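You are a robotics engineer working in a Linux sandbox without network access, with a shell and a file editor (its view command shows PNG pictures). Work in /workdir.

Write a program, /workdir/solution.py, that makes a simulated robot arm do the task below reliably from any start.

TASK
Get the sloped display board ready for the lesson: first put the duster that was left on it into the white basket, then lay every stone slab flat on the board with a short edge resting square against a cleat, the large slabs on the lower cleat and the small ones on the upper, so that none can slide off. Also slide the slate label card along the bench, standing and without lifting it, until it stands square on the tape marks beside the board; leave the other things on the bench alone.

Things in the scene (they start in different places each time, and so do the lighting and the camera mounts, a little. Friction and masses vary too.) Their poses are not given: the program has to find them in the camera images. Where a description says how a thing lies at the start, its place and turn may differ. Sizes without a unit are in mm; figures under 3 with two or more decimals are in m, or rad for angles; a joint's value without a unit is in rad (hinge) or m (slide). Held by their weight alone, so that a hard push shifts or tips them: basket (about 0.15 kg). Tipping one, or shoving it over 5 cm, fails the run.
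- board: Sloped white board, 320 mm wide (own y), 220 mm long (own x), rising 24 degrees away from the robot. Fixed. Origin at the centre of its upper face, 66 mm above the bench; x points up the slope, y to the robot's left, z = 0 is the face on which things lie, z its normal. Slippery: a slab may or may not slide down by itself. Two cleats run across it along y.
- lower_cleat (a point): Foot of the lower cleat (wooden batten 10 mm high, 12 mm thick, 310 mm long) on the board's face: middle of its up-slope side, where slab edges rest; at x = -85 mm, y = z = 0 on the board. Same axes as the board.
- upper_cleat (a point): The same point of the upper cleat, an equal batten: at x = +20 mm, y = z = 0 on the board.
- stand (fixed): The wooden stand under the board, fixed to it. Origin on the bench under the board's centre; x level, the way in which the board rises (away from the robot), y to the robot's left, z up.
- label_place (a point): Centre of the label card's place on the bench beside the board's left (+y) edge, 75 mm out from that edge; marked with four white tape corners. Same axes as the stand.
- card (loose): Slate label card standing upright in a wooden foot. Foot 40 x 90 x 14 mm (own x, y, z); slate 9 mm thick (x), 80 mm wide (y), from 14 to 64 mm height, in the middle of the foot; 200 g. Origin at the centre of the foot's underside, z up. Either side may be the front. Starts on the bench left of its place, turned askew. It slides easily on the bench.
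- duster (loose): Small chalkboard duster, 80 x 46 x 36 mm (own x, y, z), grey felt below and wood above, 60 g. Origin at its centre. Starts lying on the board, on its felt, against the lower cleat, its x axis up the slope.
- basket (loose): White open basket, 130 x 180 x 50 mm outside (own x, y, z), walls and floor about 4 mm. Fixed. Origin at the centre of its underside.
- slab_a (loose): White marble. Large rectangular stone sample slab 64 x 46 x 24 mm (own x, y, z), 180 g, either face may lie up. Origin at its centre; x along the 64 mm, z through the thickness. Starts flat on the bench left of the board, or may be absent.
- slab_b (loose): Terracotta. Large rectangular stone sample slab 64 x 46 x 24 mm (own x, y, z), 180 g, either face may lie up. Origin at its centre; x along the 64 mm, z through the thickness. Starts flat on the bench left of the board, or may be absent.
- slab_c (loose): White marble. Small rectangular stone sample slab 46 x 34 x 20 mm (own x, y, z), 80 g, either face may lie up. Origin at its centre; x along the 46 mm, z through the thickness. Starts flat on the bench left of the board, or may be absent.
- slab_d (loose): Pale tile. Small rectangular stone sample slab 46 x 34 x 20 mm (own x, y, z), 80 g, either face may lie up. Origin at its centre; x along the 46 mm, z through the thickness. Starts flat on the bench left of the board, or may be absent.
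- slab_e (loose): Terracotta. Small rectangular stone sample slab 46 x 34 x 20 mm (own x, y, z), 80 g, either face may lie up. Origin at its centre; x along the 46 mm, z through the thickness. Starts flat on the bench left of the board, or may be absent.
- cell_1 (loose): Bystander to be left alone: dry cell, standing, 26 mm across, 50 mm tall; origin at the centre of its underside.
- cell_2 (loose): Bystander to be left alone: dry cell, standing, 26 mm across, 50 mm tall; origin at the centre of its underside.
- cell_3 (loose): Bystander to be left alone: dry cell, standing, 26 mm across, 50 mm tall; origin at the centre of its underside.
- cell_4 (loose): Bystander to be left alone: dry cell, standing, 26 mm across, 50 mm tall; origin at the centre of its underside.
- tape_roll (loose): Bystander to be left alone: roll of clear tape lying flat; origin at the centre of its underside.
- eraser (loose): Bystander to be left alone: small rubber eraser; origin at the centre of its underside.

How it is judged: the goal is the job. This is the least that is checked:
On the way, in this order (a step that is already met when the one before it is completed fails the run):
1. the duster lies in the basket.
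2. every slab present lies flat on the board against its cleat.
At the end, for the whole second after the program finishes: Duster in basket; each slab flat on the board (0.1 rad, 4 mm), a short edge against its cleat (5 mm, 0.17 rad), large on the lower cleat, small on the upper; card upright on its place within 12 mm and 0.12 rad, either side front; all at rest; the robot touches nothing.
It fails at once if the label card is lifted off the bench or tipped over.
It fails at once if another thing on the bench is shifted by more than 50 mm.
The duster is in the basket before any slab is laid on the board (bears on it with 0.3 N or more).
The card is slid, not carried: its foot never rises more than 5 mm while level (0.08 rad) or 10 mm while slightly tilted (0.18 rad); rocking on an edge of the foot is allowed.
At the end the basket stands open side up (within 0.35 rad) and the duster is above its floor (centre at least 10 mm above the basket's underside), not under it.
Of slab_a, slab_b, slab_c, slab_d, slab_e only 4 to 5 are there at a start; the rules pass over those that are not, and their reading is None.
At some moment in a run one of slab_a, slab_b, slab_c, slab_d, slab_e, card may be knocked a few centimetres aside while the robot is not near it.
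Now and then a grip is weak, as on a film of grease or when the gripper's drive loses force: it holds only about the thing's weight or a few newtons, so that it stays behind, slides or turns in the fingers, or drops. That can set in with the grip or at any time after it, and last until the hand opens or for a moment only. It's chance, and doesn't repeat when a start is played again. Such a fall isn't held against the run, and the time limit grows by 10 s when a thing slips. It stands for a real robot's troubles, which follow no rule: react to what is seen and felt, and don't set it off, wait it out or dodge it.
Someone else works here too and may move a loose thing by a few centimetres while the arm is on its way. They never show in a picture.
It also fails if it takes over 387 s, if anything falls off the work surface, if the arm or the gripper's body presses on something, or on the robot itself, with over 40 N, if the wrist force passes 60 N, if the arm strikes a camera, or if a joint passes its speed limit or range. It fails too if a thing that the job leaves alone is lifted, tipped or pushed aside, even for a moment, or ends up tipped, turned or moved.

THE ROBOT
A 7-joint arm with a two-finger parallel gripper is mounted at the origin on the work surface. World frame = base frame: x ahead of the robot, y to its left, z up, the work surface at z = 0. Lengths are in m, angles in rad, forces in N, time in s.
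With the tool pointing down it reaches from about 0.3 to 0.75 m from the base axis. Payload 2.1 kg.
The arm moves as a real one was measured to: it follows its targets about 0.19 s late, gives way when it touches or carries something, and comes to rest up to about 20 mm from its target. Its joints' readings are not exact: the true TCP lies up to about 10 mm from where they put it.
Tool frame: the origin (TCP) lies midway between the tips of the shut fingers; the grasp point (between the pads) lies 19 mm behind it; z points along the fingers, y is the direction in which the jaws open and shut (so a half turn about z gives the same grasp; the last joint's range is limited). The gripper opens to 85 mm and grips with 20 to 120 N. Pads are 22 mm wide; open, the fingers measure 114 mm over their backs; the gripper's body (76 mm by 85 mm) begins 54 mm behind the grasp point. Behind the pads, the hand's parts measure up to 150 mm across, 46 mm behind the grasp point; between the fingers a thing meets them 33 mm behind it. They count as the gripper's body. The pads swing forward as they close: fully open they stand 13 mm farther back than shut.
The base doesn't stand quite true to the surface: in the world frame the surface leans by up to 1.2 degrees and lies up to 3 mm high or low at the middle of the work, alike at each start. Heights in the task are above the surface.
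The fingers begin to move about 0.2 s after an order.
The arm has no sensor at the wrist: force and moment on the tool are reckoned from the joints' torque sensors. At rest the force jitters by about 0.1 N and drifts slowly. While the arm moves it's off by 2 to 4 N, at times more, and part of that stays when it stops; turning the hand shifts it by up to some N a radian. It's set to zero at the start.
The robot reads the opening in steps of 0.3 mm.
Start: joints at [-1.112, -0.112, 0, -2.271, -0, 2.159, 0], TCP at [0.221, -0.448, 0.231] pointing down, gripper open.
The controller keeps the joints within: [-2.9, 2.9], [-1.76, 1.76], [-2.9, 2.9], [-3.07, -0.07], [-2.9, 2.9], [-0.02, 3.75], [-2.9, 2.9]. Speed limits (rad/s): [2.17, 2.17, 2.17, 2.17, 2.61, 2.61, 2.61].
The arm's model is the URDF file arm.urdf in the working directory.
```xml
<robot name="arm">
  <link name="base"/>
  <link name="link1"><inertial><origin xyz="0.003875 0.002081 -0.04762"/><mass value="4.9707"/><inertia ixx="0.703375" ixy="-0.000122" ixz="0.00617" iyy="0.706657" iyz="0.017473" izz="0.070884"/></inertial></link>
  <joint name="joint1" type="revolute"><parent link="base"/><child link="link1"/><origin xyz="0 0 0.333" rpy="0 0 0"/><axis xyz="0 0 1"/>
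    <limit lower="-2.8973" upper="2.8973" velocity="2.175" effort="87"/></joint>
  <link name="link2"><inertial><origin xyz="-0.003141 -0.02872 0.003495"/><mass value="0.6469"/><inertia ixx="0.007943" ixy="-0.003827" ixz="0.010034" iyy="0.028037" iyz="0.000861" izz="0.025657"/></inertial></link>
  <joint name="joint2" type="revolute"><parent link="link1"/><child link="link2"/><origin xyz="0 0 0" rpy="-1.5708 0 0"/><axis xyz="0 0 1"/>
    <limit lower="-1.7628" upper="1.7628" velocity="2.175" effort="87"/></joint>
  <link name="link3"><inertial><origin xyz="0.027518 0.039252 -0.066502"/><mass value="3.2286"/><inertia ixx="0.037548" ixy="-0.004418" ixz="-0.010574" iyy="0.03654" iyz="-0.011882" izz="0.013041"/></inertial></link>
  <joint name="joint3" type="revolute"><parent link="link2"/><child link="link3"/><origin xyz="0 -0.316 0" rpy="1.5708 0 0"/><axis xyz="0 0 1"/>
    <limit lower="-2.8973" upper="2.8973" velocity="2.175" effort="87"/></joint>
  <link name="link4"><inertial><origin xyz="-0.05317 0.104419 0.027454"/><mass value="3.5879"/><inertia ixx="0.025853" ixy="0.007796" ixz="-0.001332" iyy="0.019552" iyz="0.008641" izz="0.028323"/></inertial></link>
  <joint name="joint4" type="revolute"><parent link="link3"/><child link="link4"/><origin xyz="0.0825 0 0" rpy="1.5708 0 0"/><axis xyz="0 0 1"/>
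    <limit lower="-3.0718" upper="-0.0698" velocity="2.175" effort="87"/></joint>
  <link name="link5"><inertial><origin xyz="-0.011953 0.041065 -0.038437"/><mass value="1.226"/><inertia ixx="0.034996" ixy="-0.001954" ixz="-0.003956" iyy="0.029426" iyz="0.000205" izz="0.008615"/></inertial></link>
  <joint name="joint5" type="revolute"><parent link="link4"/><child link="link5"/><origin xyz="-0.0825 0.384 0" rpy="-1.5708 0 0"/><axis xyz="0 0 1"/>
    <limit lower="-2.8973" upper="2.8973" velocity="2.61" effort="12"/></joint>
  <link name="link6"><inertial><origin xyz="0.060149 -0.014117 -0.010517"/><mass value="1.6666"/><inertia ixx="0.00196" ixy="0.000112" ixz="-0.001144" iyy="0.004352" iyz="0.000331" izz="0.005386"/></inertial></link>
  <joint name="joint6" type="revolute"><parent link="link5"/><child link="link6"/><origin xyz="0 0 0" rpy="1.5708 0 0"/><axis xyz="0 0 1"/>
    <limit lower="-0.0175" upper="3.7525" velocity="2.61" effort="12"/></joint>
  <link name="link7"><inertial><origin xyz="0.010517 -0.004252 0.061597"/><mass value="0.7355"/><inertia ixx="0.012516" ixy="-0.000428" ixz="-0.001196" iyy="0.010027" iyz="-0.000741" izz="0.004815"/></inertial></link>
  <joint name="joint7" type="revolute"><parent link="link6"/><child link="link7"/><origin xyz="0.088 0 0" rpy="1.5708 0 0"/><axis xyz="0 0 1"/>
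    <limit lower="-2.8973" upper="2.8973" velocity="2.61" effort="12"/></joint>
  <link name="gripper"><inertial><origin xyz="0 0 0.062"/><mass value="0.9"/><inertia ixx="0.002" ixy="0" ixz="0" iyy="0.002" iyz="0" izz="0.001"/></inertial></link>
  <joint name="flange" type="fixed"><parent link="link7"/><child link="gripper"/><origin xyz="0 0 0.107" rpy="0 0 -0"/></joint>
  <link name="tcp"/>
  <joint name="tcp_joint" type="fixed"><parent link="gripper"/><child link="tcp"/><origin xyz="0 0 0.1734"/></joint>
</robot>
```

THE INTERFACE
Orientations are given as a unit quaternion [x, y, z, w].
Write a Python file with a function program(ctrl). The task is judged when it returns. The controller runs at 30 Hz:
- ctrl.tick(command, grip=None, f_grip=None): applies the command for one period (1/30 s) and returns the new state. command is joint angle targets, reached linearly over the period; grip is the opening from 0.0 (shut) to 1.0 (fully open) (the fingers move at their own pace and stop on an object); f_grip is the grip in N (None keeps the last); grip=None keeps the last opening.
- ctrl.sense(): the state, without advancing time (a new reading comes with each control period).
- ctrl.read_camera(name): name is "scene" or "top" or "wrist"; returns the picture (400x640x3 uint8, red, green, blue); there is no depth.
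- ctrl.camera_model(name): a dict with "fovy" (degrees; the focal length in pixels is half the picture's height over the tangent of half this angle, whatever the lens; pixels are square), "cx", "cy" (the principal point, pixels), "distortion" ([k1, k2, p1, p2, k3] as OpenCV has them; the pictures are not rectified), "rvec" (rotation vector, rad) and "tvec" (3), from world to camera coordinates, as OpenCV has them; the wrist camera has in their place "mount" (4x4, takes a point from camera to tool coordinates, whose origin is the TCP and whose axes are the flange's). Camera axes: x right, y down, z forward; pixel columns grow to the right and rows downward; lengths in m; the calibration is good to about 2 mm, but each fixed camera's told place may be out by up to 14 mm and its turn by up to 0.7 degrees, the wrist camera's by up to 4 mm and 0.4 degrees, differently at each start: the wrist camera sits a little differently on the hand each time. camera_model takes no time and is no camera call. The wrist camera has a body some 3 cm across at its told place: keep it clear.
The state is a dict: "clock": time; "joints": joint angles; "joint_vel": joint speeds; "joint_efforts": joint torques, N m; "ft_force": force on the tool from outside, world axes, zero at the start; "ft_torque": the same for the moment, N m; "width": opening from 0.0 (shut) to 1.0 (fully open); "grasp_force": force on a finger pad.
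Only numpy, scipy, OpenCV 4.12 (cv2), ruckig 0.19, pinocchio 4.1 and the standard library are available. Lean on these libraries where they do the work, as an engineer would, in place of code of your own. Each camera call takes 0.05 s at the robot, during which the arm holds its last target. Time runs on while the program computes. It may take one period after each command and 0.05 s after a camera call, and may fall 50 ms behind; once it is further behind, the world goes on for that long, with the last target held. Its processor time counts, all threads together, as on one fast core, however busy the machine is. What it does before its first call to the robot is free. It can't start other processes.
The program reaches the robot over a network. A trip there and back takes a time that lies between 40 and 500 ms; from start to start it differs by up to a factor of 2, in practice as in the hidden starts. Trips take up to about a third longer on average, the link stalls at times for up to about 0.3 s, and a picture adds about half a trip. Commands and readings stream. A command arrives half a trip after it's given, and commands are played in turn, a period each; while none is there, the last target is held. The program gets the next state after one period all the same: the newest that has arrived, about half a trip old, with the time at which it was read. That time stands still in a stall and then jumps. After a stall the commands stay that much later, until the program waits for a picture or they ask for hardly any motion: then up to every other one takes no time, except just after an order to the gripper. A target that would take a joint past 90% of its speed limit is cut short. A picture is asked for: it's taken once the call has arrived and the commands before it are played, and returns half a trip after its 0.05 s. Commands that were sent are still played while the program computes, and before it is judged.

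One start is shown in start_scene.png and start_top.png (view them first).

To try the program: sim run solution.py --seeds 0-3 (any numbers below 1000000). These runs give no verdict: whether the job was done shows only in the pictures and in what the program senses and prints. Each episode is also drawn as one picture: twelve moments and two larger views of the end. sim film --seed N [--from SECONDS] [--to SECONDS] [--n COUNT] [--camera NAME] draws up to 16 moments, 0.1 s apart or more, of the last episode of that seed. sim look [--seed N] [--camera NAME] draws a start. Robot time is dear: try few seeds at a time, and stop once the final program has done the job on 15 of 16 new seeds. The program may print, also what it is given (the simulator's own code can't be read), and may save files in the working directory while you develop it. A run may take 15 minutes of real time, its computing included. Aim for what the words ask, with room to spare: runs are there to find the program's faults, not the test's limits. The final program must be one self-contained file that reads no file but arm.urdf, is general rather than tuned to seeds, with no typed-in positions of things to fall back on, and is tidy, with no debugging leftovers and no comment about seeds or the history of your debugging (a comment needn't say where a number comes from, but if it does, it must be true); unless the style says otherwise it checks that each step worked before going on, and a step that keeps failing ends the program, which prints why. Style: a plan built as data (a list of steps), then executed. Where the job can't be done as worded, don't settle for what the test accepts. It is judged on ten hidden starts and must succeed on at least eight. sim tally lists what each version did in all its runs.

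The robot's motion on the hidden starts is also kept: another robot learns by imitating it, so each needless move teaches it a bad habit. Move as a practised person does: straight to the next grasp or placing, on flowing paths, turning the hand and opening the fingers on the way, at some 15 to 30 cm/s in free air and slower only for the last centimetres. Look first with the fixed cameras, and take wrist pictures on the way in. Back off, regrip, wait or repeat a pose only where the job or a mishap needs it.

```bash
cd /workdir; ls -la; sim --help; nproc; python3 --version
```

View /workdir/start_scene.png

View /workdir/start_top.png

```text
total 652
drwxr-xr-x  3 agent agent   4096 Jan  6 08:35 .
drwxr-xr-x 23 root  root    4096 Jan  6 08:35 ..
-rw-r--r--  1 agent agent   3563 Jan  1  1970 arm.urdf
drwxr-xr-x  2 agent agent   4096 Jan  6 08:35 pics
-rw-r--r--  1 agent agent 344975 Jan  1  1970 start_scene.png
-rw-r--r--  1 agent agent 300764 Jan  1  1970 start_top.png
usage: sim [-h] {run,look,film,tally} ...

positional arguments:
  {run,look,film,tally}

options:
  -h, --help            show this help message and exit
4
Python 3.13.15
```

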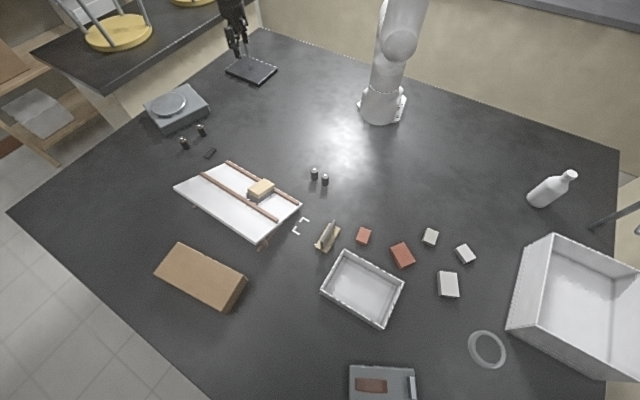

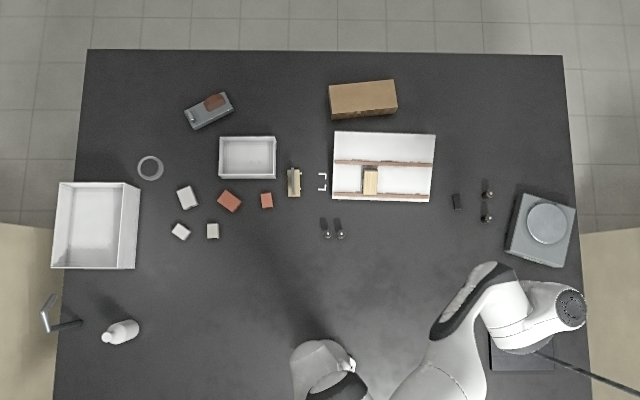

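```bash
cd /workdir; for c in run look film tally; do sim $c --help; done; ls pics; sim look --seed 1; ls pics; python3 -c "import cv2, pinocchio, ruckig, scipy; print('ok')"; python3 -c "import matplotlib"
```

```text
usage: sim run [-h] [--seeds SEEDS] [--film] program

positional arguments:
  program

options:
  -h, --help     show this help message and exit
  --seeds SEEDS
  --film
usage: sim look [-h] [--seed SEED] [--camera CAMERA]

options:
  -h, --help       show this help message and exit
  --seed SEED
  --camera CAMERA
usage: sim film [-h] [--seed SEED] [--from START] [--to STOP] [--n N]
                [--camera CAMERA]

options:
  -h, --help       show this help message and exit
  --seed SEED
  --from START
  --to STOP
  --n N
  --camera CAMERA
usage: sim tally [-h] [program]

positional arguments:
  program

options:
  -h, --help  show this help message and exit
picture: /workdir/pics/look_1.png
look_1.png
ok
Traceback (most recent call last):
  File "<string>", line 1, in <module>
    import matplotlib
ModuleNotFoundError: No module named 'matplotlib'
```

View /workdir/pics/look_1.png

```bash
cd /workdir; mkdir -p data dev; cat > dev/grab.py <<'E'
import numpy as np, cv2, pickle, time, os
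def program(ctrl):
    s=ctrl.sense()
    d={'s':s}
    for n in ('top','scene','wrist'):
        d[n]=ctrl.read_camera(n); d[n+'_m']=ctrl.camera_model(n)
        print(n, d[n+'_m'], ctrl.sense()['clock'])
    print(s, os.getcwd())
    k=int(d['top'].astype(int).sum()%100000)
    pickle.dump(d,open(f'/workdir/data/start_{int(time.time()*1000)%10**9}.pkl','wb'))
E
time sim run dev/grab.py --seeds 0-1; ls data pics
```

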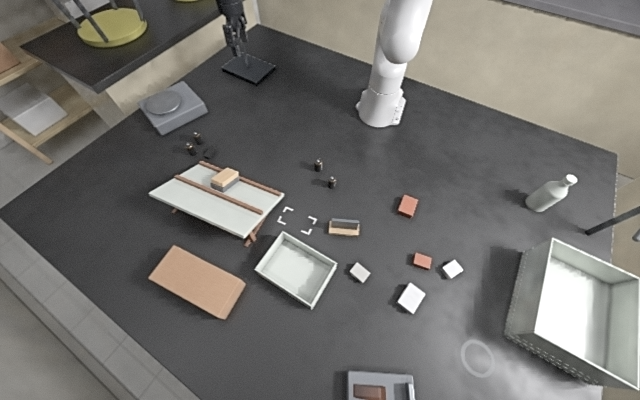

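```text
seed 0: ran (2.78 s)
  peaks (forces smoothed over 0.04 s; joint_speed as a share of its limit): {'wrist_N': 0.06, 'joint_speed': 0.0}
  printed:
    top {'fovy': 51.86154119580991, 'cx': 324.49541438113533, 'cy': 199.2916070225312, 'distortion': array([-0.01925422,  0.        ,  0.        ,  0.        ,  0.        ]), 'rvec': array([ 2.12853477, -2.15777101,  0.14623981]), 'tvec': array([0.0099881 , 0.50764117, 1.28403209])} 0.3333
    scene {'fovy': 74.0, 'cx': 318.7536671958861, 'cy': 197.48140050235898, 'distortion': array([-0.00478709,  0.        ,  0.        ,  0.        ,  0.        ]), 'rvec': array([ 1.27598458,  2.50720815, -0.64951974]), 'tvec': array([ 0.26480776, -0.31223888,  1.10214579])} 0.85
    wrist {'fovy': 67.19488548014026, 'cx': 321.35681363824204, 'cy': 200.14456860786078, 'distortion': array([-0.05028552,  0.        ,  0.        ,  0.        ,  0.        ]), 'mount': array([[-7.95584225e-04,  9.64962927e-01,  2.62385055e-01,
            -6.50112184e-02],
           [-9.99999324e-01, -5.45156300e-04, -1.02722340e-03,
             9.76482198e-03],
           [-8.48191634e-04, -2.62385694e-01,  9.64962708e-01,
            -1.41415204e-01],
           [ 0.00000000e+00,  0.00000000e+00,  0.00000000e+00,
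             1.00000000e+00]])} 1.3
    {'clock': 0.0, 'joints': array([-1.11200315e+00, -1.05484787e-01,  6.08333402e-06, -2.26993925e+00,
           -2.44297535e-06,  2.15926551e+00,  5.85816700e-06]), 'joint_vel': array([-0.0033616 , -0.00148121, -0.0026798 , -0.00027338,  0.00150555,
            0.00376092,  0.00037971]), 'joint_efforts': array([ -0.07939942, -26.88753253,  -0.13855187,  22.91670947,
             0.57693965,   2.60901123,  -0.04614176]), 'ft_force': array([0., 0., 0.]), 'ft_torque': array([-0.00185138, -0.00119754, -0.00278477]), 'grasp_force': 0.0, 'width': 1.0004683840749415} /workdir
seed 1: ran (2.34 s)
  peaks (forces smoothed over 0.04 s; joint_speed as a share of its limit): {'wrist_N': 0.06, 'joint_speed': 0.0}
  printed:
    top {'fovy': 51.86154119580991, 'cx': 324.49541438113533, 'cy': 199.2916070225312, 'distortion': array([-0.01925422,  0.        ,  0.        ,  0.        ,  0.        ]), 'rvec': array([ 2.11146317, -2.15666573,  0.14409501]), 'tvec': array([0.03928909, 0.49309527, 1.29829007])} 0.2583
    scene {'fovy': 74.0, 'cx': 318.7536671958861, 'cy': 197.48140050235898, 'distortion': array([-0.00478709,  0.        ,  0.        ,  0.        ,  0.        ]), 'rvec': array([ 1.35443292,  2.45668339, -0.64003649]), 'tvec': array([ 0.2357662 , -0.34594025,  1.06624237])} 0.5667
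    wrist {'fovy': 67.19488548014026, 'cx': 321.35681363824204, 'cy': 200.14456860786078, 'distortion': array([-0.05028552,  0.        ,  0.        ,  0.        ,  0.        ]), 'mount': array([[-7.95584225e-04,  9.64962927e-01,  2.62385055e-01,
            -6.50117640e-02],
           [-9.99999324e-01, -5.45156300e-04, -1.02722340e-03,
             9.76963170e-03],
           [-8.48191634e-04, -2.62385694e-01,  9.64962708e-01,
            -1.41418914e-01],
           [ 0.00000000e+00,  0.00000000e+00,  0.00000000e+00,
             1.00000000e+00]])} 0.8917
    {'clock': 0.0, 'joints': array([-1.11199935e+00, -1.05481303e-01,  7.81197245e-07, -2.26994303e+00,
           -1.36897531e-06,  2.15927556e+00, -1.65663602e-06]), 'joint_vel': array([-0.00286895, -0.00023004,  0.00374783,  0.00264114,  0.00192845,
            0.00120366,  0.00134491]), 'joint_efforts': array([ -0.07389509, -26.84657506,  -0.11886212,  22.96546476,
             0.61342405,   2.62474177,  -0.04678304]), 'ft_force': array([0., 0., 0.]), 'ft_torque': array([ 0.00274804, -0.0062874 ,  0.00186019]), 'grasp_force': 0.0, 'width': 1.0004683840749415} /workdir
2 run
data:
start_224610215.pkl
start_224611039.pkl

pics:
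look_1.png

real	0m3.954s
user	0m0.023s
sys	0m0.011s
```

```bash
cd /workdir; rm data/*; for s in $(seq 0 15); do sim run dev/grab.py --seeds $s >/dev/null; mv data/start_[0-9]*.pkl data/s$s.pkl; done; cat > dev/mont.py <<'E'
import pickle,cv2,numpy as np
for cam in ('top','scene'):
  for g in (0,1):
    ims=[]
    for s in range(g*8,g*8+8):
        d=pickle.load(open(f'data/s{s}.pkl','rb'))
        im=d[cam][:,:,::-1]
        im=im[70:290,60:540] if cam=='top' else im[130:350,100:580]
        im=cv2.resize(im,None,fx=2,fy=2,interpolation=cv2.INTER_CUBIC)
        cv2.putText(im,str(s),(5,25),0,1,(0,255,0),2)
        ims.append(im)
    cv2.imwrite(f'pics/m_{cam}{g}.png',np.vstack([np.hstack(ims[i:i+2]) for i in range(0,8,2)]))
d=pickle.load(open(f'data/s0.pkl','rb'));cv2.imwrite('pics/w.png',d['wrist'][:,:,::-1])
E
python3 dev/mont.py
```

View /workdir/pics/m_top0.png

View /workdir/pics/m_top1.png

View /workdir/pics/m_scene0.png

View /workdir/pics/w.png

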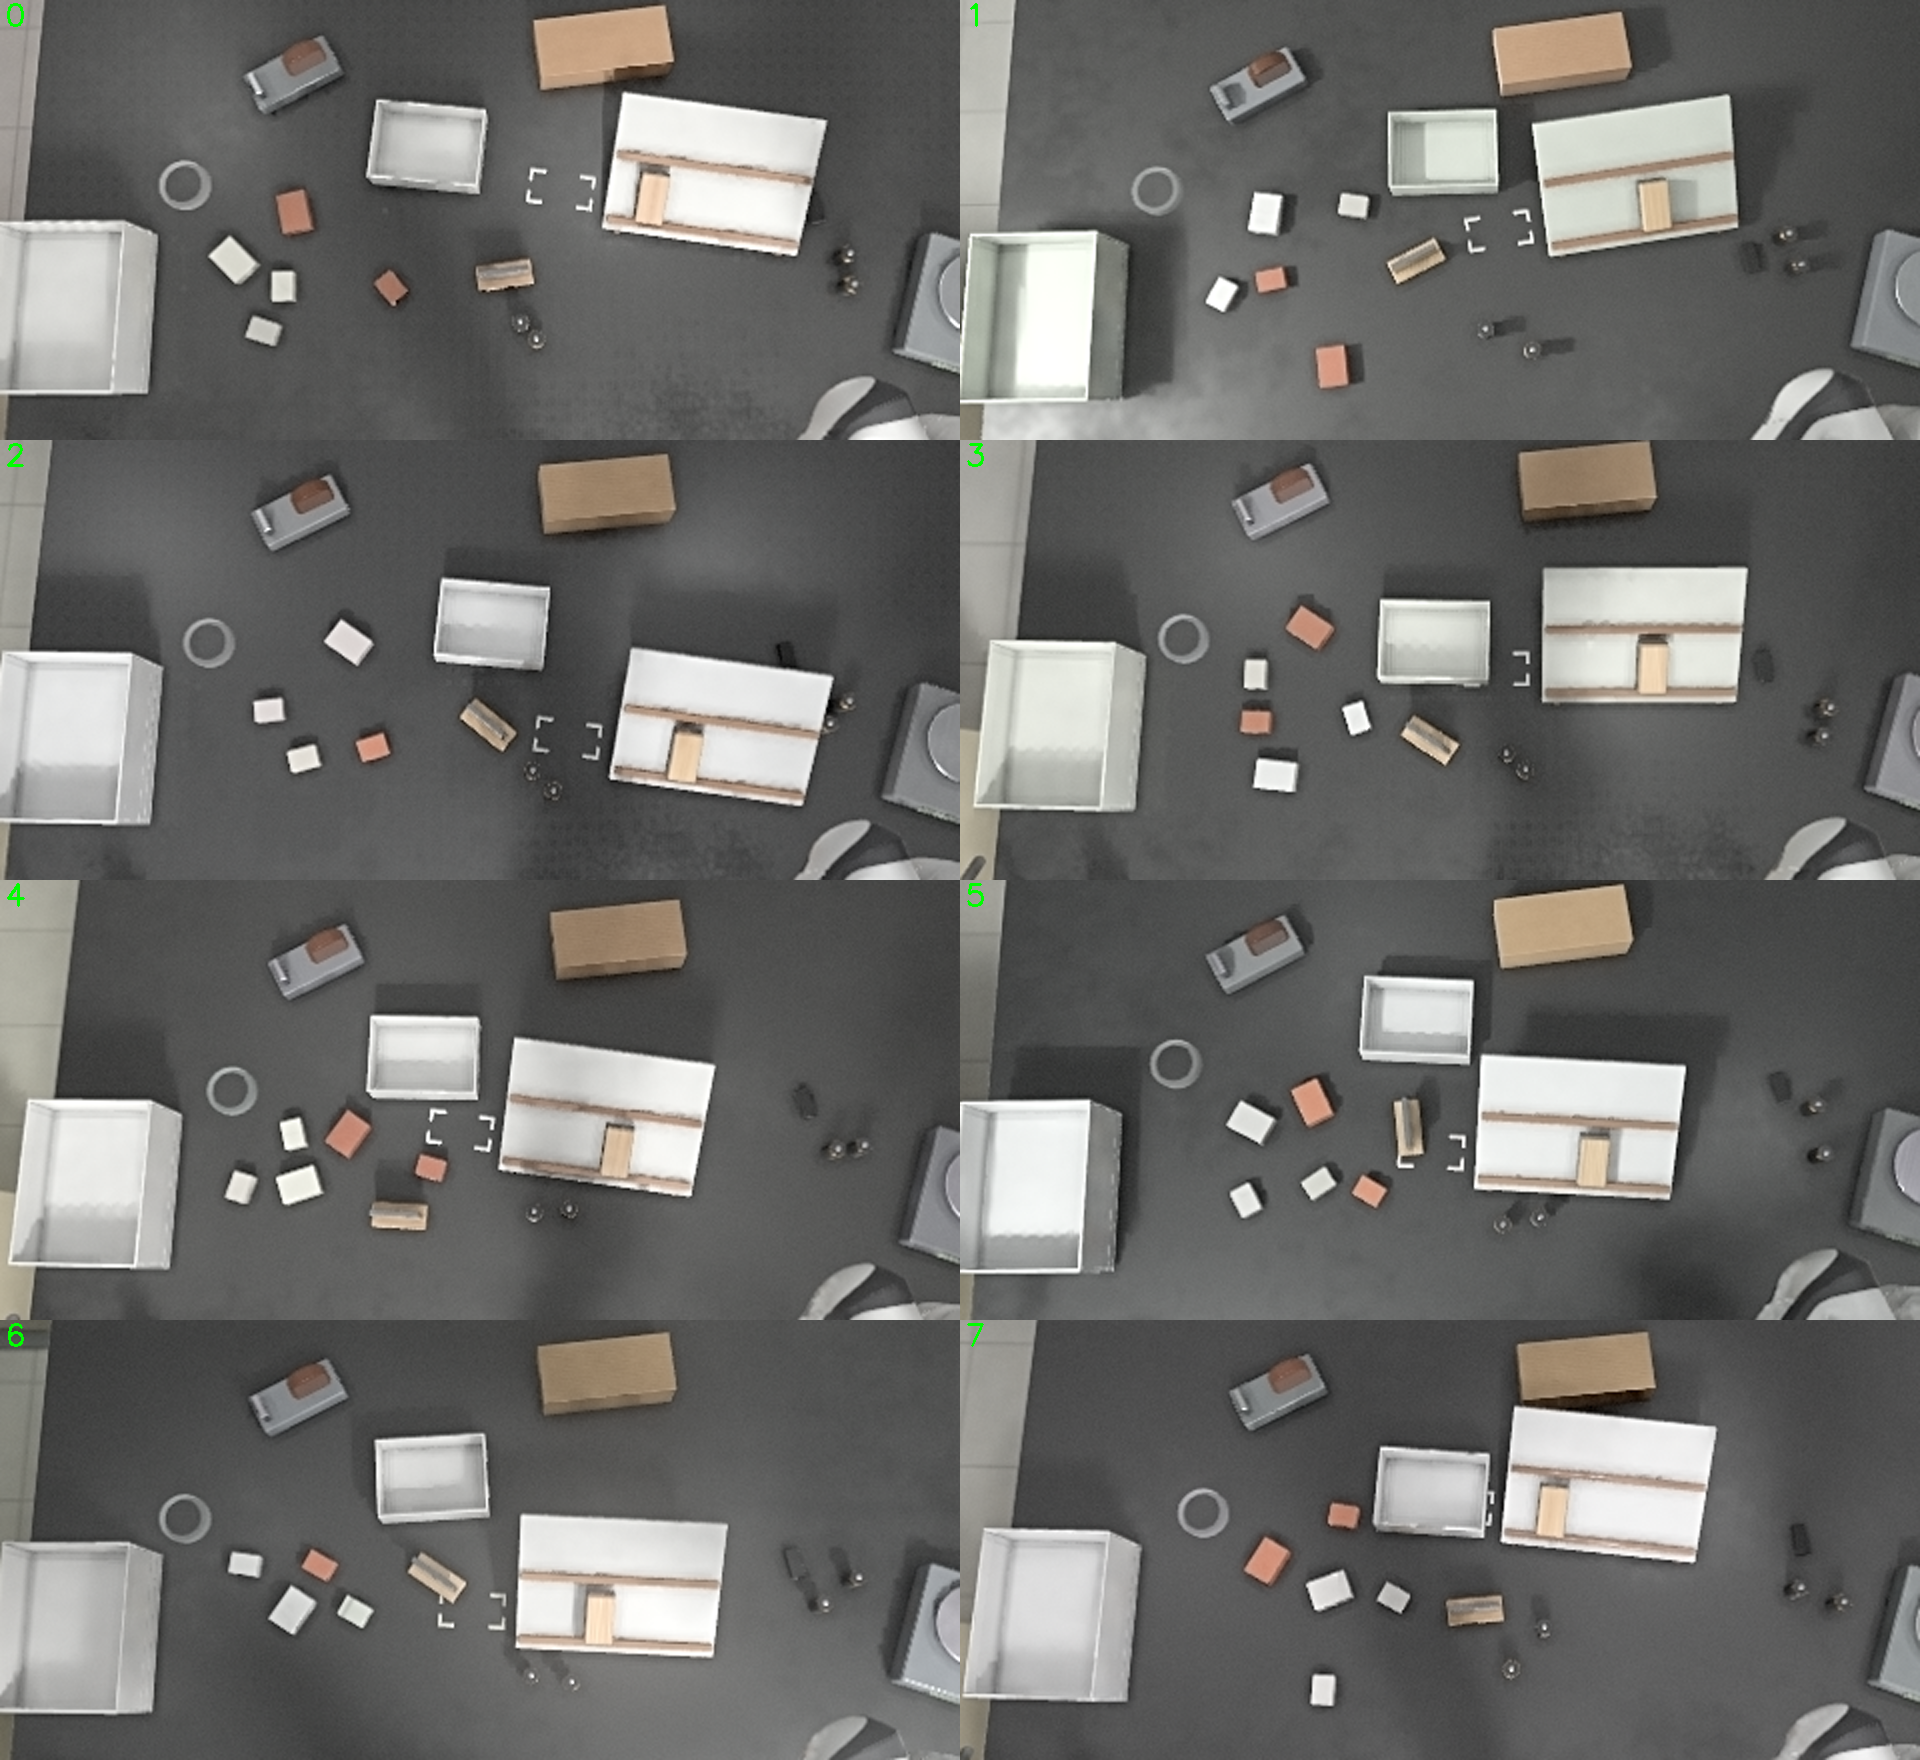

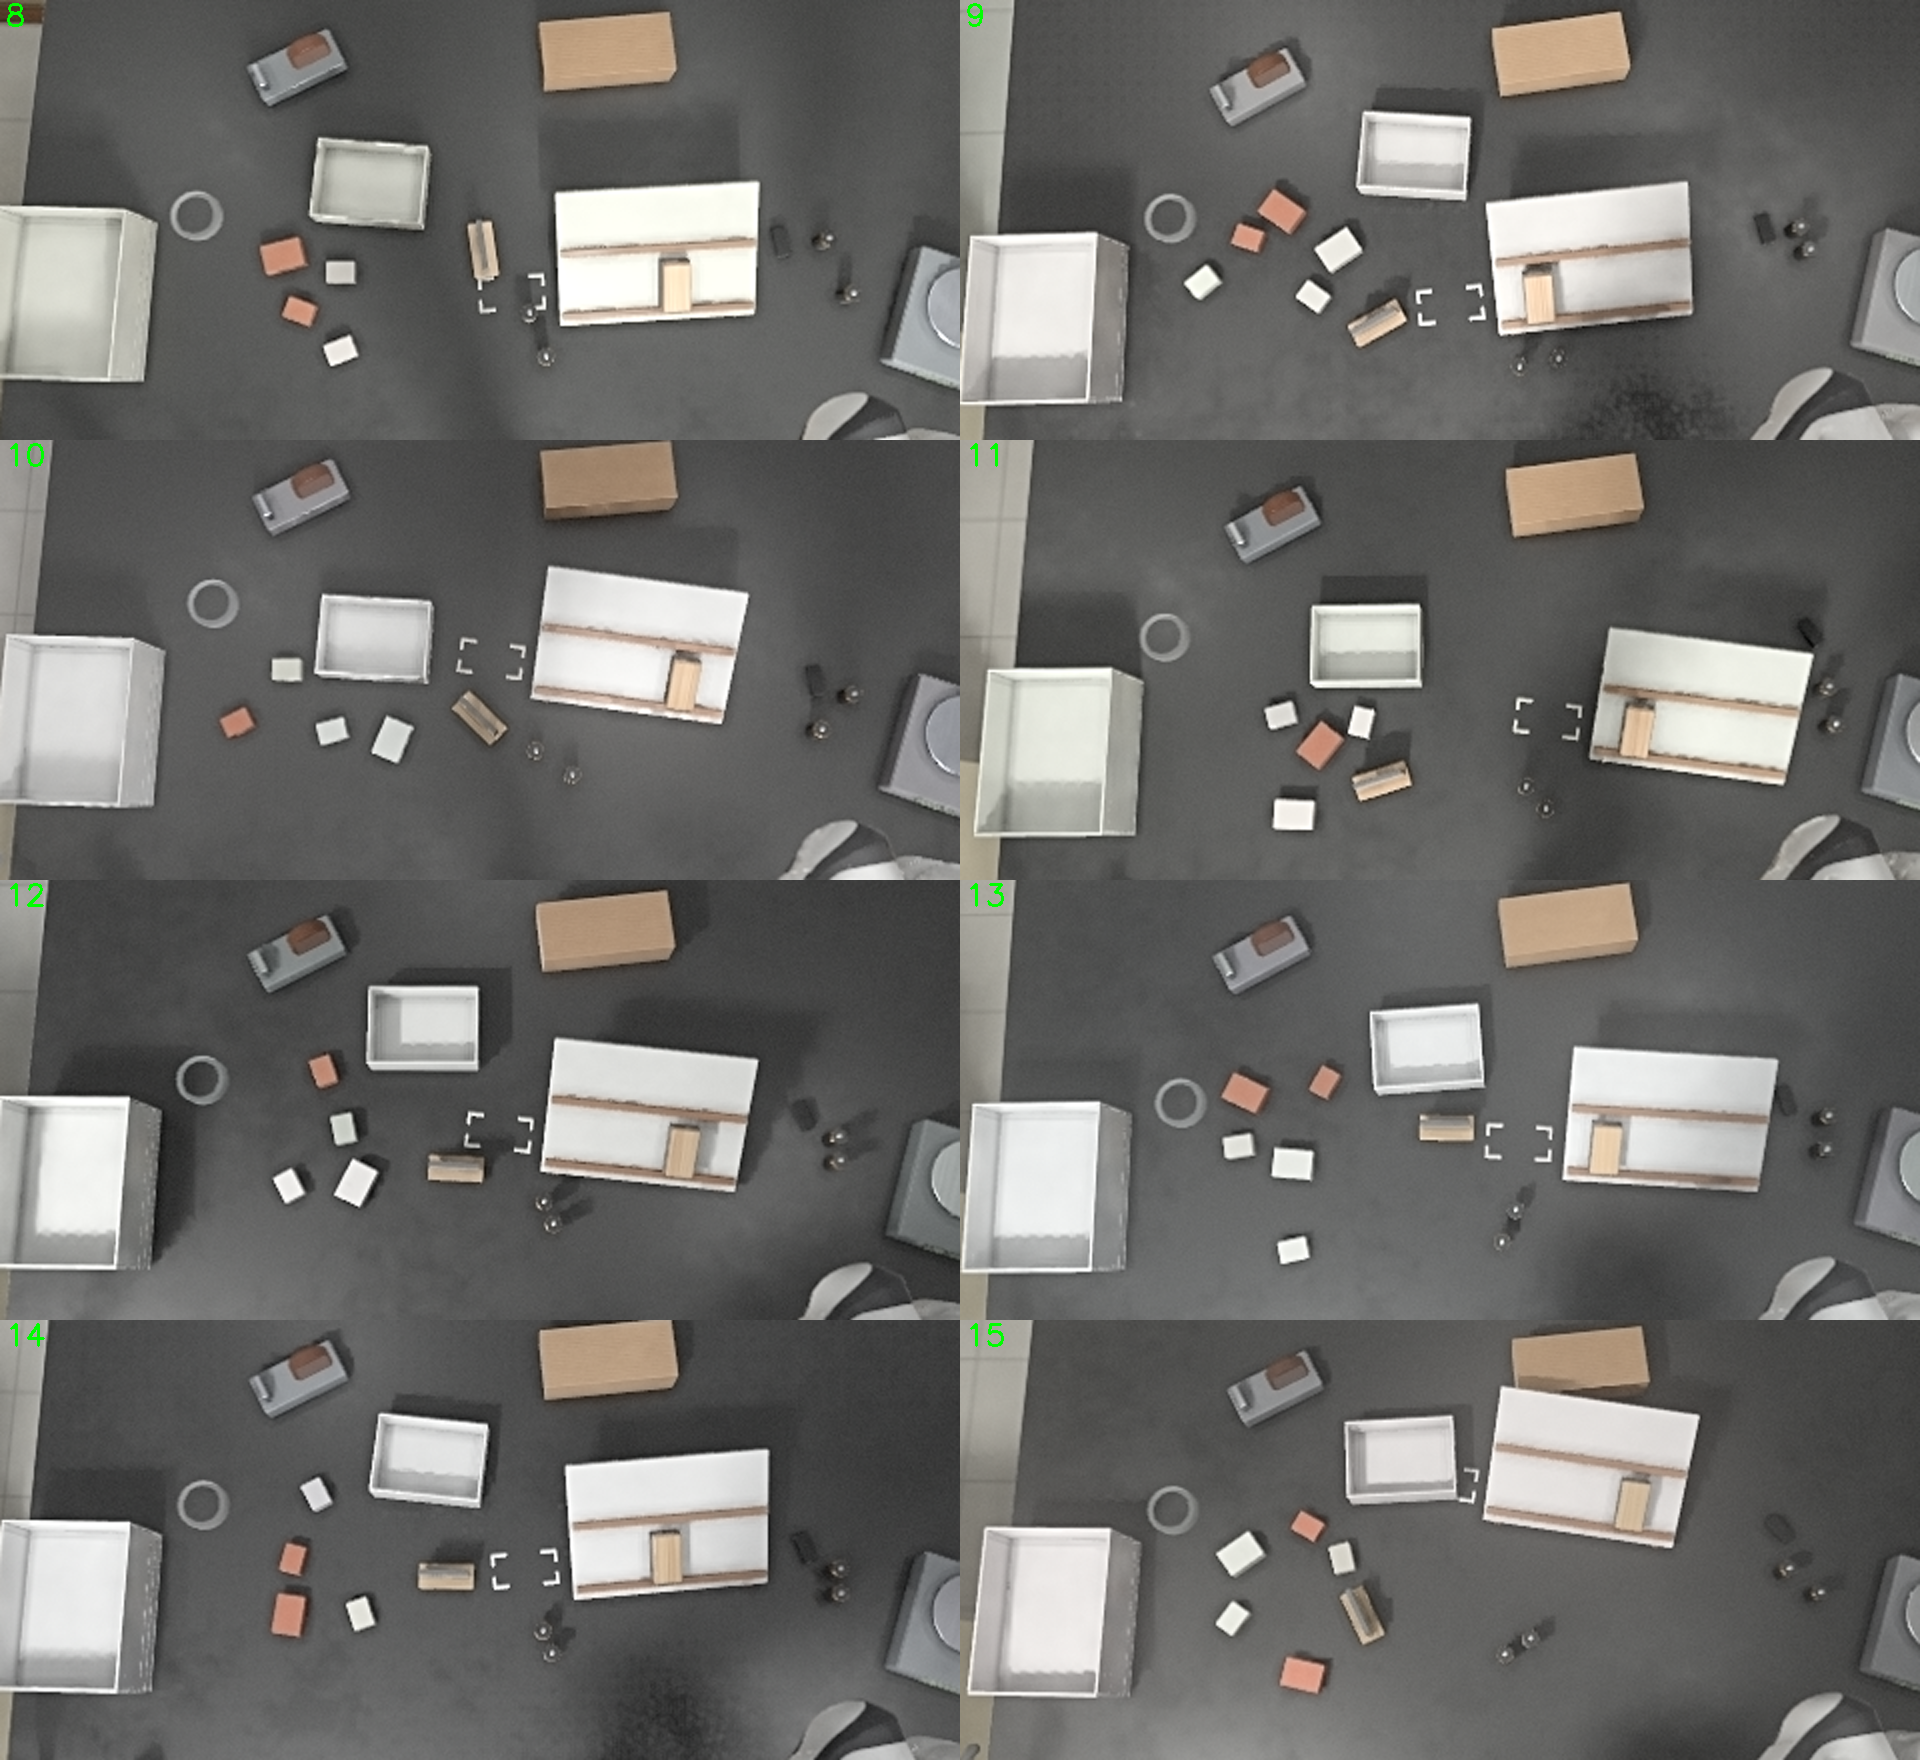

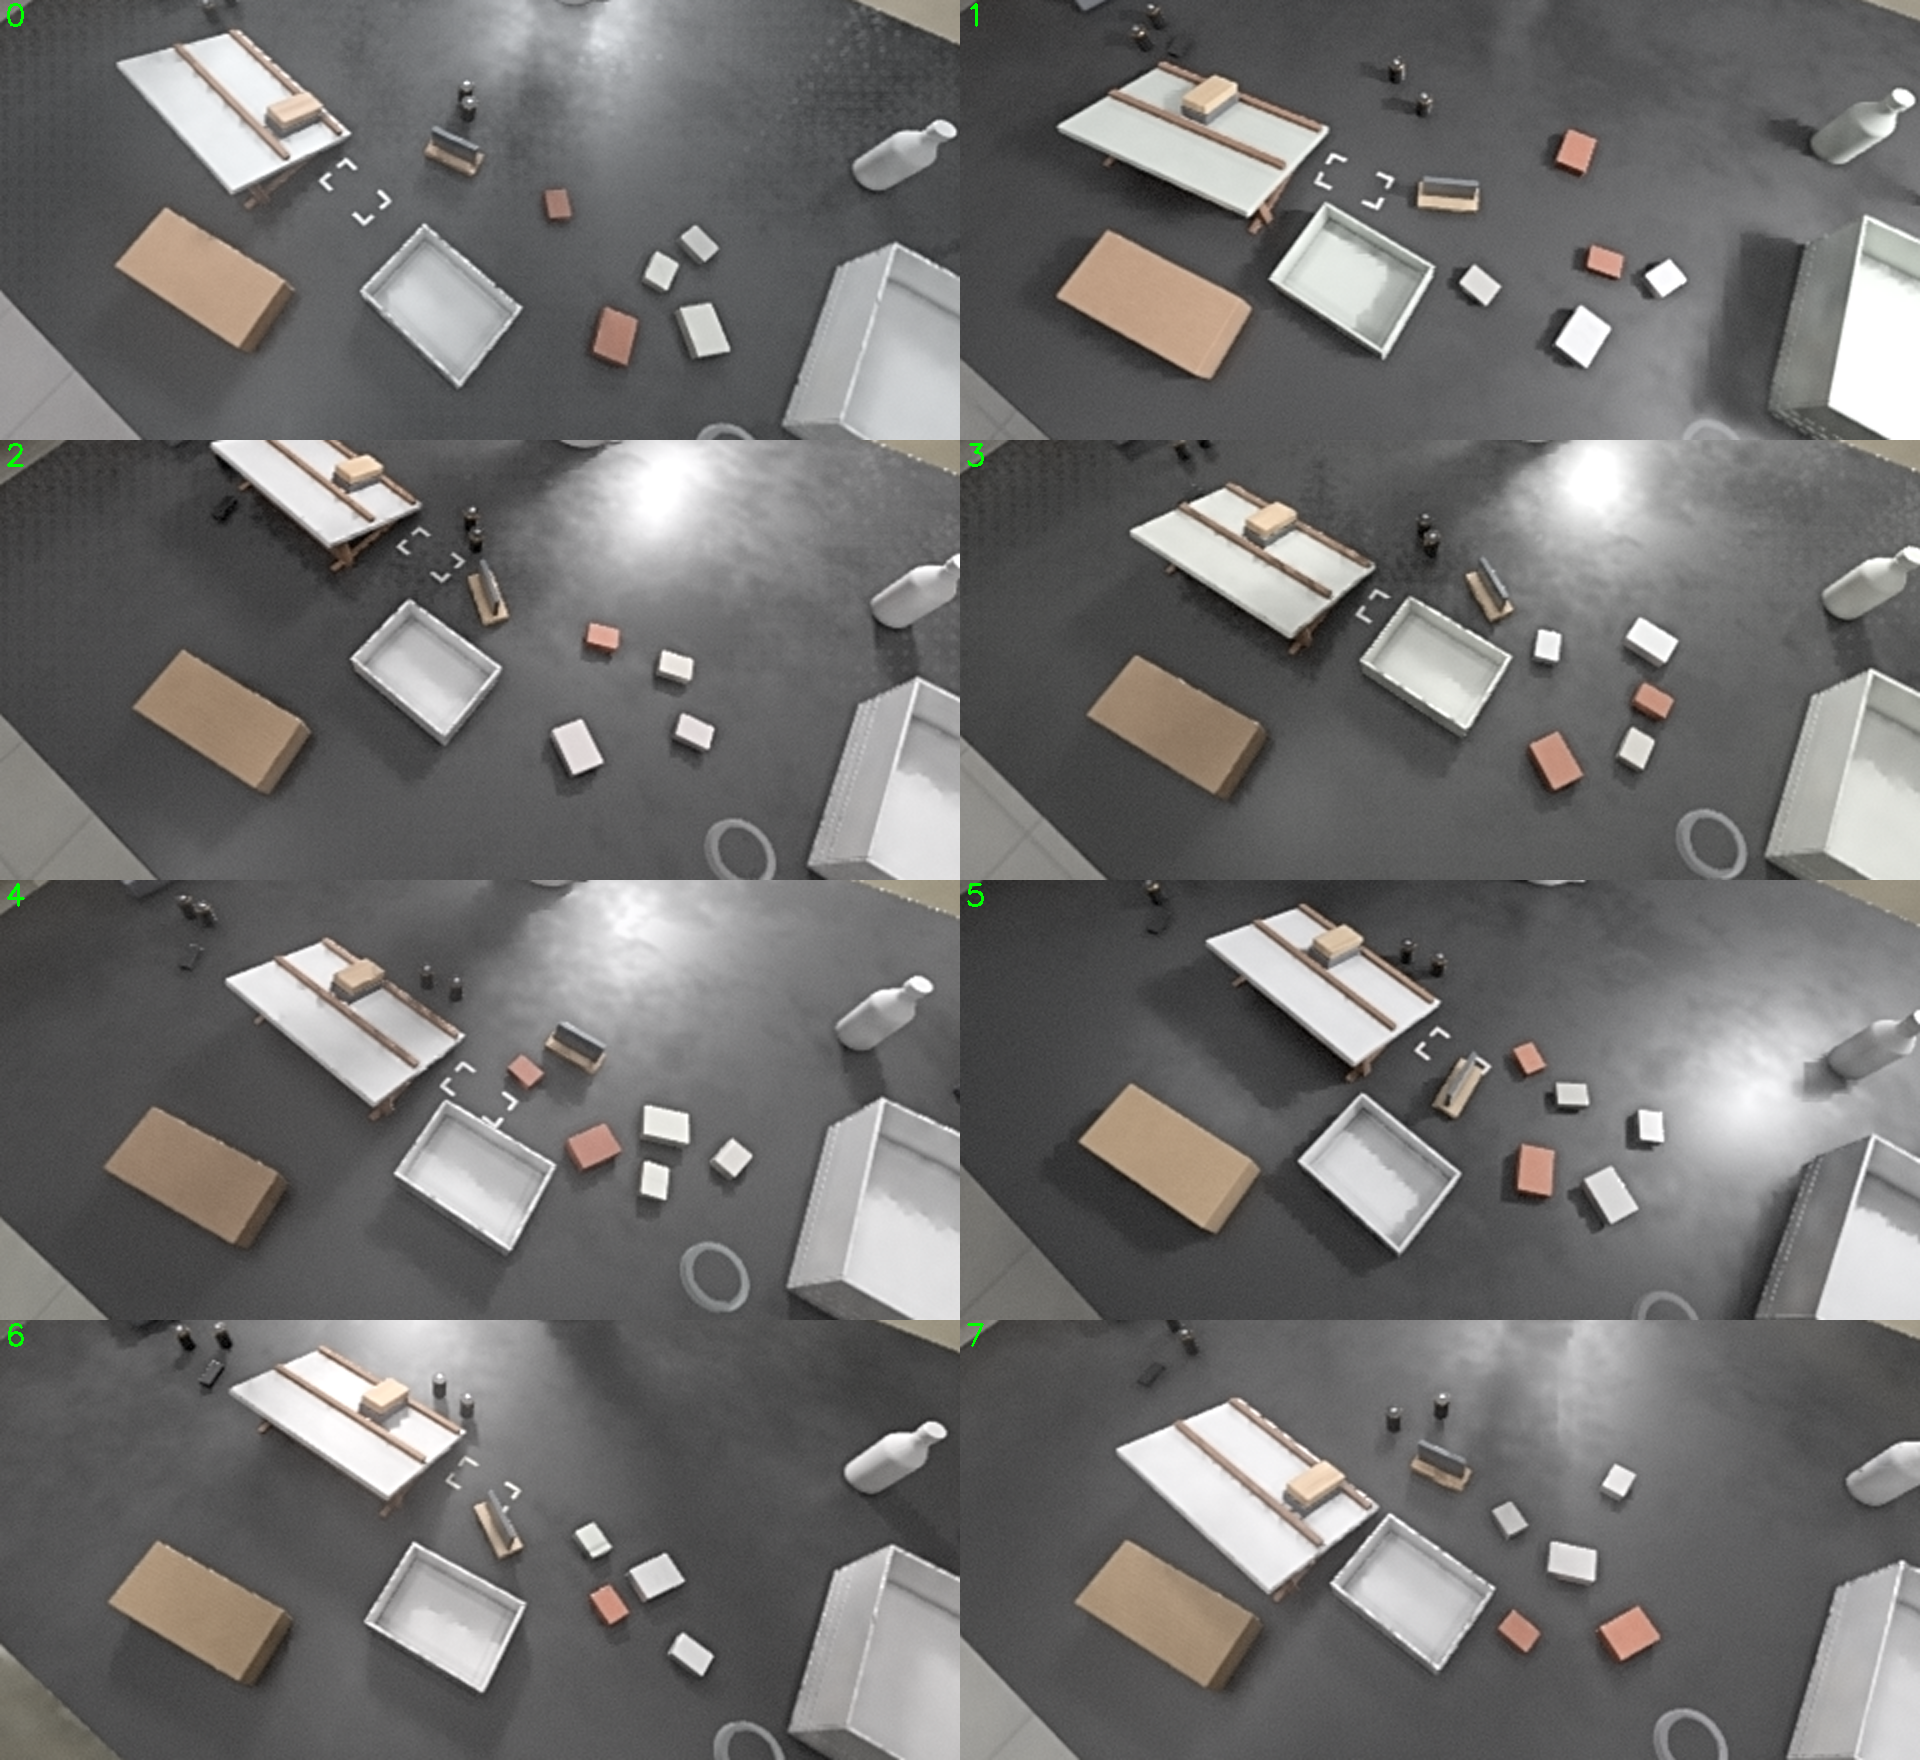

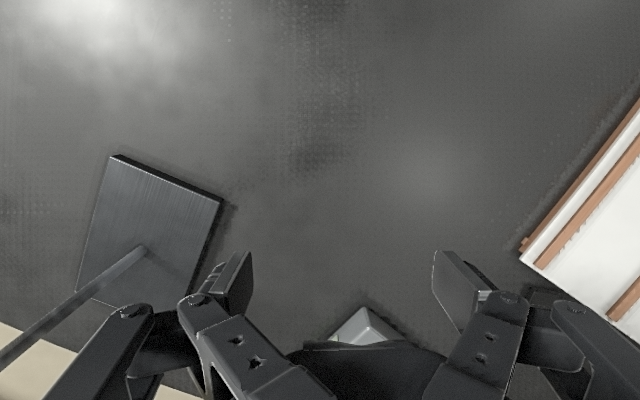

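```bash
cd /workdir; cat > dev/kin.py <<'E'
import numpy as np, pinocchio as pin
from scipy.spatial.transform import Rotation as Rot
M=pin.buildModelFromUrdf('/workdir/arm.urdf'); D=M.createData(); F=M.getFrameId('tcp')
def fk(q):
    pin.framesForwardKinematics(M,D,np.asarray(q)); return D.oMf[F].homogeneous.copy()
def jac(q):
    return pin.computeFrameJacobian(M,D,np.asarray(q),F,pin.LOCAL_WORLD_ALIGNED).copy()
def ik(T,q,n=20):
    q=q.copy()
    for _ in range(n):
        C=fk(q); e=np.r_[T[:3,3]-C[:3,3],pin.log3(T[:3,:3]@C[:3,:3].T)]
        J=jac(q); Ji=J.T@np.linalg.inv(J@J.T+1e-5*np.eye(6))
        z=np.zeros(7); z[2]=-0.1*q[2]
        q+=Ji@e+(np.eye(7)-Ji@J)@z
        if np.abs(e).max()<1e-6: break
    return q
def pose(p,yaw=0,tilt=0):
    T=np.eye(4); T[:3,:3]=(Rot.from_euler('z',yaw)*Rot.from_euler('y',-tilt)*Rot.from_euler('x',np.pi)).as_matrix(); T[:3,3]=p; return T
E
cat > dev/sysid.py <<'E'
import sys; sys.path.insert(0,'/workdir/dev')
from kin import *
import pickle
def program(ctrl):
    s=ctrl.sense(); q=s['joints'].copy(); log=[]; pics=[]
    top=ctrl.read_camera('top'); scene=ctrl.read_camera('scene')
    def tick(q,g=None):
        s=ctrl.tick(q,g); log.append((q.copy(),s)); return s
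    def move(T,dur,hold=0.0,g=None):
        nonlocal q
        A=fk(q); w=pin.log3(T[:3,:3]@A[:3,:3].T); n=int(dur*30)
        for i in range(1,n+1):
            u=i/n; u=u**3*(10-15*u+6*u*u)
            P=np.eye(4); P[:3,:3]=pin.exp3(w*u)@A[:3,:3]; P[:3,3]=A[:3,3]+u*(T[:3,3]-A[:3,3])
            q=ik(P,q,4); tick(q,g)
        for i in range(int(hold*30)): tick(q)
    def pic(n='wrist'):
        s0=ctrl.sense(); im=ctrl.read_camera(n); pics.append((n,len(log),s0,ctrl.sense(),im))
    move(pose([.45,-.1,.22],0,.42),2.5); pic(); move(fk(q),1); pic()
    move(pose([.5,-.1,.17],0,.42),1,1); pic()
    move(pose([.6,.2,.2],0),2,1.5); pic()
    move(pose([.5,.42,.13],.8),2); pic(); move(fk(q),1); pic()
    move(pose([.5,.42,.07],.8),1,1); pic()
    move(pose([.45,.35,.15],-1.2),2,1); pic()
    move(pose([.45,.15,.15],0),2,1); pic()
    move(pose([.33,.3,.06],0),2,1,g=0.5)
    for d in ([.01,0,0],[.01,0,0],[-.02,0,0],[0,.01,0],[0,.01,0],[0,-.02,0]):
        T=fk(q); T[:3,3]+=d; move(T,.5,1)
    T=fk(q)
    for i in range(200):
        T[2,3]-=.02/30; q=ik(T,q,4); s=tick(q)
        if s['ft_force'][2]>15: break
    move(fk(q),1); pic()
    move(pose([.33,.3,.1],0),1.5,1)
    move(fk(q),1.5,g=0.);pic(); move(fk(q),1.5,g=1.)
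    pickle.dump(dict(log=log,pics=pics,top=top,scene=scene,m={n:ctrl.camera_model(n) for n in('top','scene','wrist')}),open('/workdir/data/sysid.pkl','wb'))
E
time sim run dev/sysid.py --seeds 0; cp data/sysid.pkl data/sysid0.pkl
cat > dev/plot.py <<'E'
import numpy as np, cv2
def plot(path,panels,W=1800,H=220):
    ims=[]
    cols=[(0,0,220),(0,150,0),(220,0,0),(0,150,200),(180,0,180),(150,150,0),(0,0,0)]
    for name,t,Y in panels:
        Y=np.asarray(Y,float).reshape(len(t),-1); t=np.asarray(t); im=np.full((H,W,3),255,np.uint8)
        lo,hi=np.nanmin(Y),np.nanmax(Y); hi+=1e-9
        X=((t-t[0])/(t[-1]-t[0])*(W-70)+65); f=lambda y:(H-15-(y-lo)/(hi-lo)*(H-30))
        st=10**np.floor(np.log10((hi-lo)/2)); st*= 2 if (hi-lo)/st>10 else 1
        for v in np.arange(np.ceil(lo/st)*st,hi,st):
            cv2.line(im,(65,int(f(v))),(W,int(f(v))),(225,225,225)); cv2.putText(im,'%.3g'%v,(2,int(f(v))+4),0,.4,(0,0,0))
        ts=max(1,int((t[-1]-t[0])/40))
        for v in np.arange(np.ceil(t[0]),t[-1],ts):
            x=int((v-t[0])/(t[-1]-t[0])*(W-70)+65); cv2.line(im,(x,0),(x,H),(225,225,225)); cv2.putText(im,'%d'%v,(x,H-2),0,.4,(0,0,0))
        for k in range(Y.shape[1]): cv2.polylines(im,[np.c_[X,f(Y[:,k])].astype(np.int32)],False,cols[k%7],1,cv2.LINE_AA)
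        cv2.putText(im,name,(70,14),0,.5,(0,0,0)); ims.append(im)
    cv2.imwrite(path,np.vstack(ims))
E
cat > dev/a1.py <<'E'
from kin import *; from plot import *; import pickle
d=pickle.load(open('data/sysid0.pkl','rb')); L=d['log']
t=np.array([s['clock'] for _,s in L]); qc=np.array([q for q,_ in L]); q=np.array([s['joints'] for _,s in L])
pc=np.array([fk(x)[:3,3] for x in qc]); p=np.array([fk(x)[:3,3] for x in q])
er=np.array([pin.log3(fk(a)[:3,:3]@fk(b)[:3,:3].T) for a,b in zip(q,qc)])
plot('pics/p.png',[('p',t,np.c_[p,pc]),('err mm',t,np.clip((p-pc)*1e3,-30,30)),('rot err',t,np.clip(er,-.08,.08)),('q err',t,np.clip(q-qc,-.06,.06)),('F',t,[s['ft_force'] for _,s in L]),('tq',t,[s['ft_torque'] for _,s in L]),('w',t,[s['width'] for _,s in L])])
for n,i,s0,s1,im in d['pics']: print(i,s0['clock'],s1['clock'],L[min(i,len(L)-1)][1]['clock'],np.round((fk(s0['joints'])-fk(s1['joints']))[:3,3]*1e3,1))
ims=[x[-1][:,:,::-1] for x in d['pics']]; ims+=[ims[0]*0]*(12-len(ims))
cv2.imwrite('pics/w.png',np.vstack([np.hstack(ims[i:i+3]) for i in range(0,12,3)]))
E
PYTHONPATH=dev python3 dev/a1.py
```

View /workdir/pics/p.png

View /workdir/pics/w.png

```text
seed 0: ran (50.08 s)
  peaks (forces smoothed over 0.04 s; joint_speed as a share of its limit): {'wrist_N': 11.67, 'joint_speed': 0.69}; upsets: ['slab_b knocked at 46.3 s']
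seed 0 drawn, picture: /workdir/pics/film_19_0.png
1 run

real	0m34.551s
user	0m0.025s
sys	0m0.008s
Traceback (most recent call last):
  File "/workdir/dev/a1.py", line 1, in <module>
    from kin import *; from plot import *; import pickle
    ^^^^^^^^^^^^^^^^^
  File "/workdir/dev/kin.py", line 1, in <module>
    import numpy as np, pinocchio as pin
ModuleNotFoundError: No module named 'pinocchio'
```

```text
The path /workdir/pics/p.png does not exist. Please provide a valid path.
```

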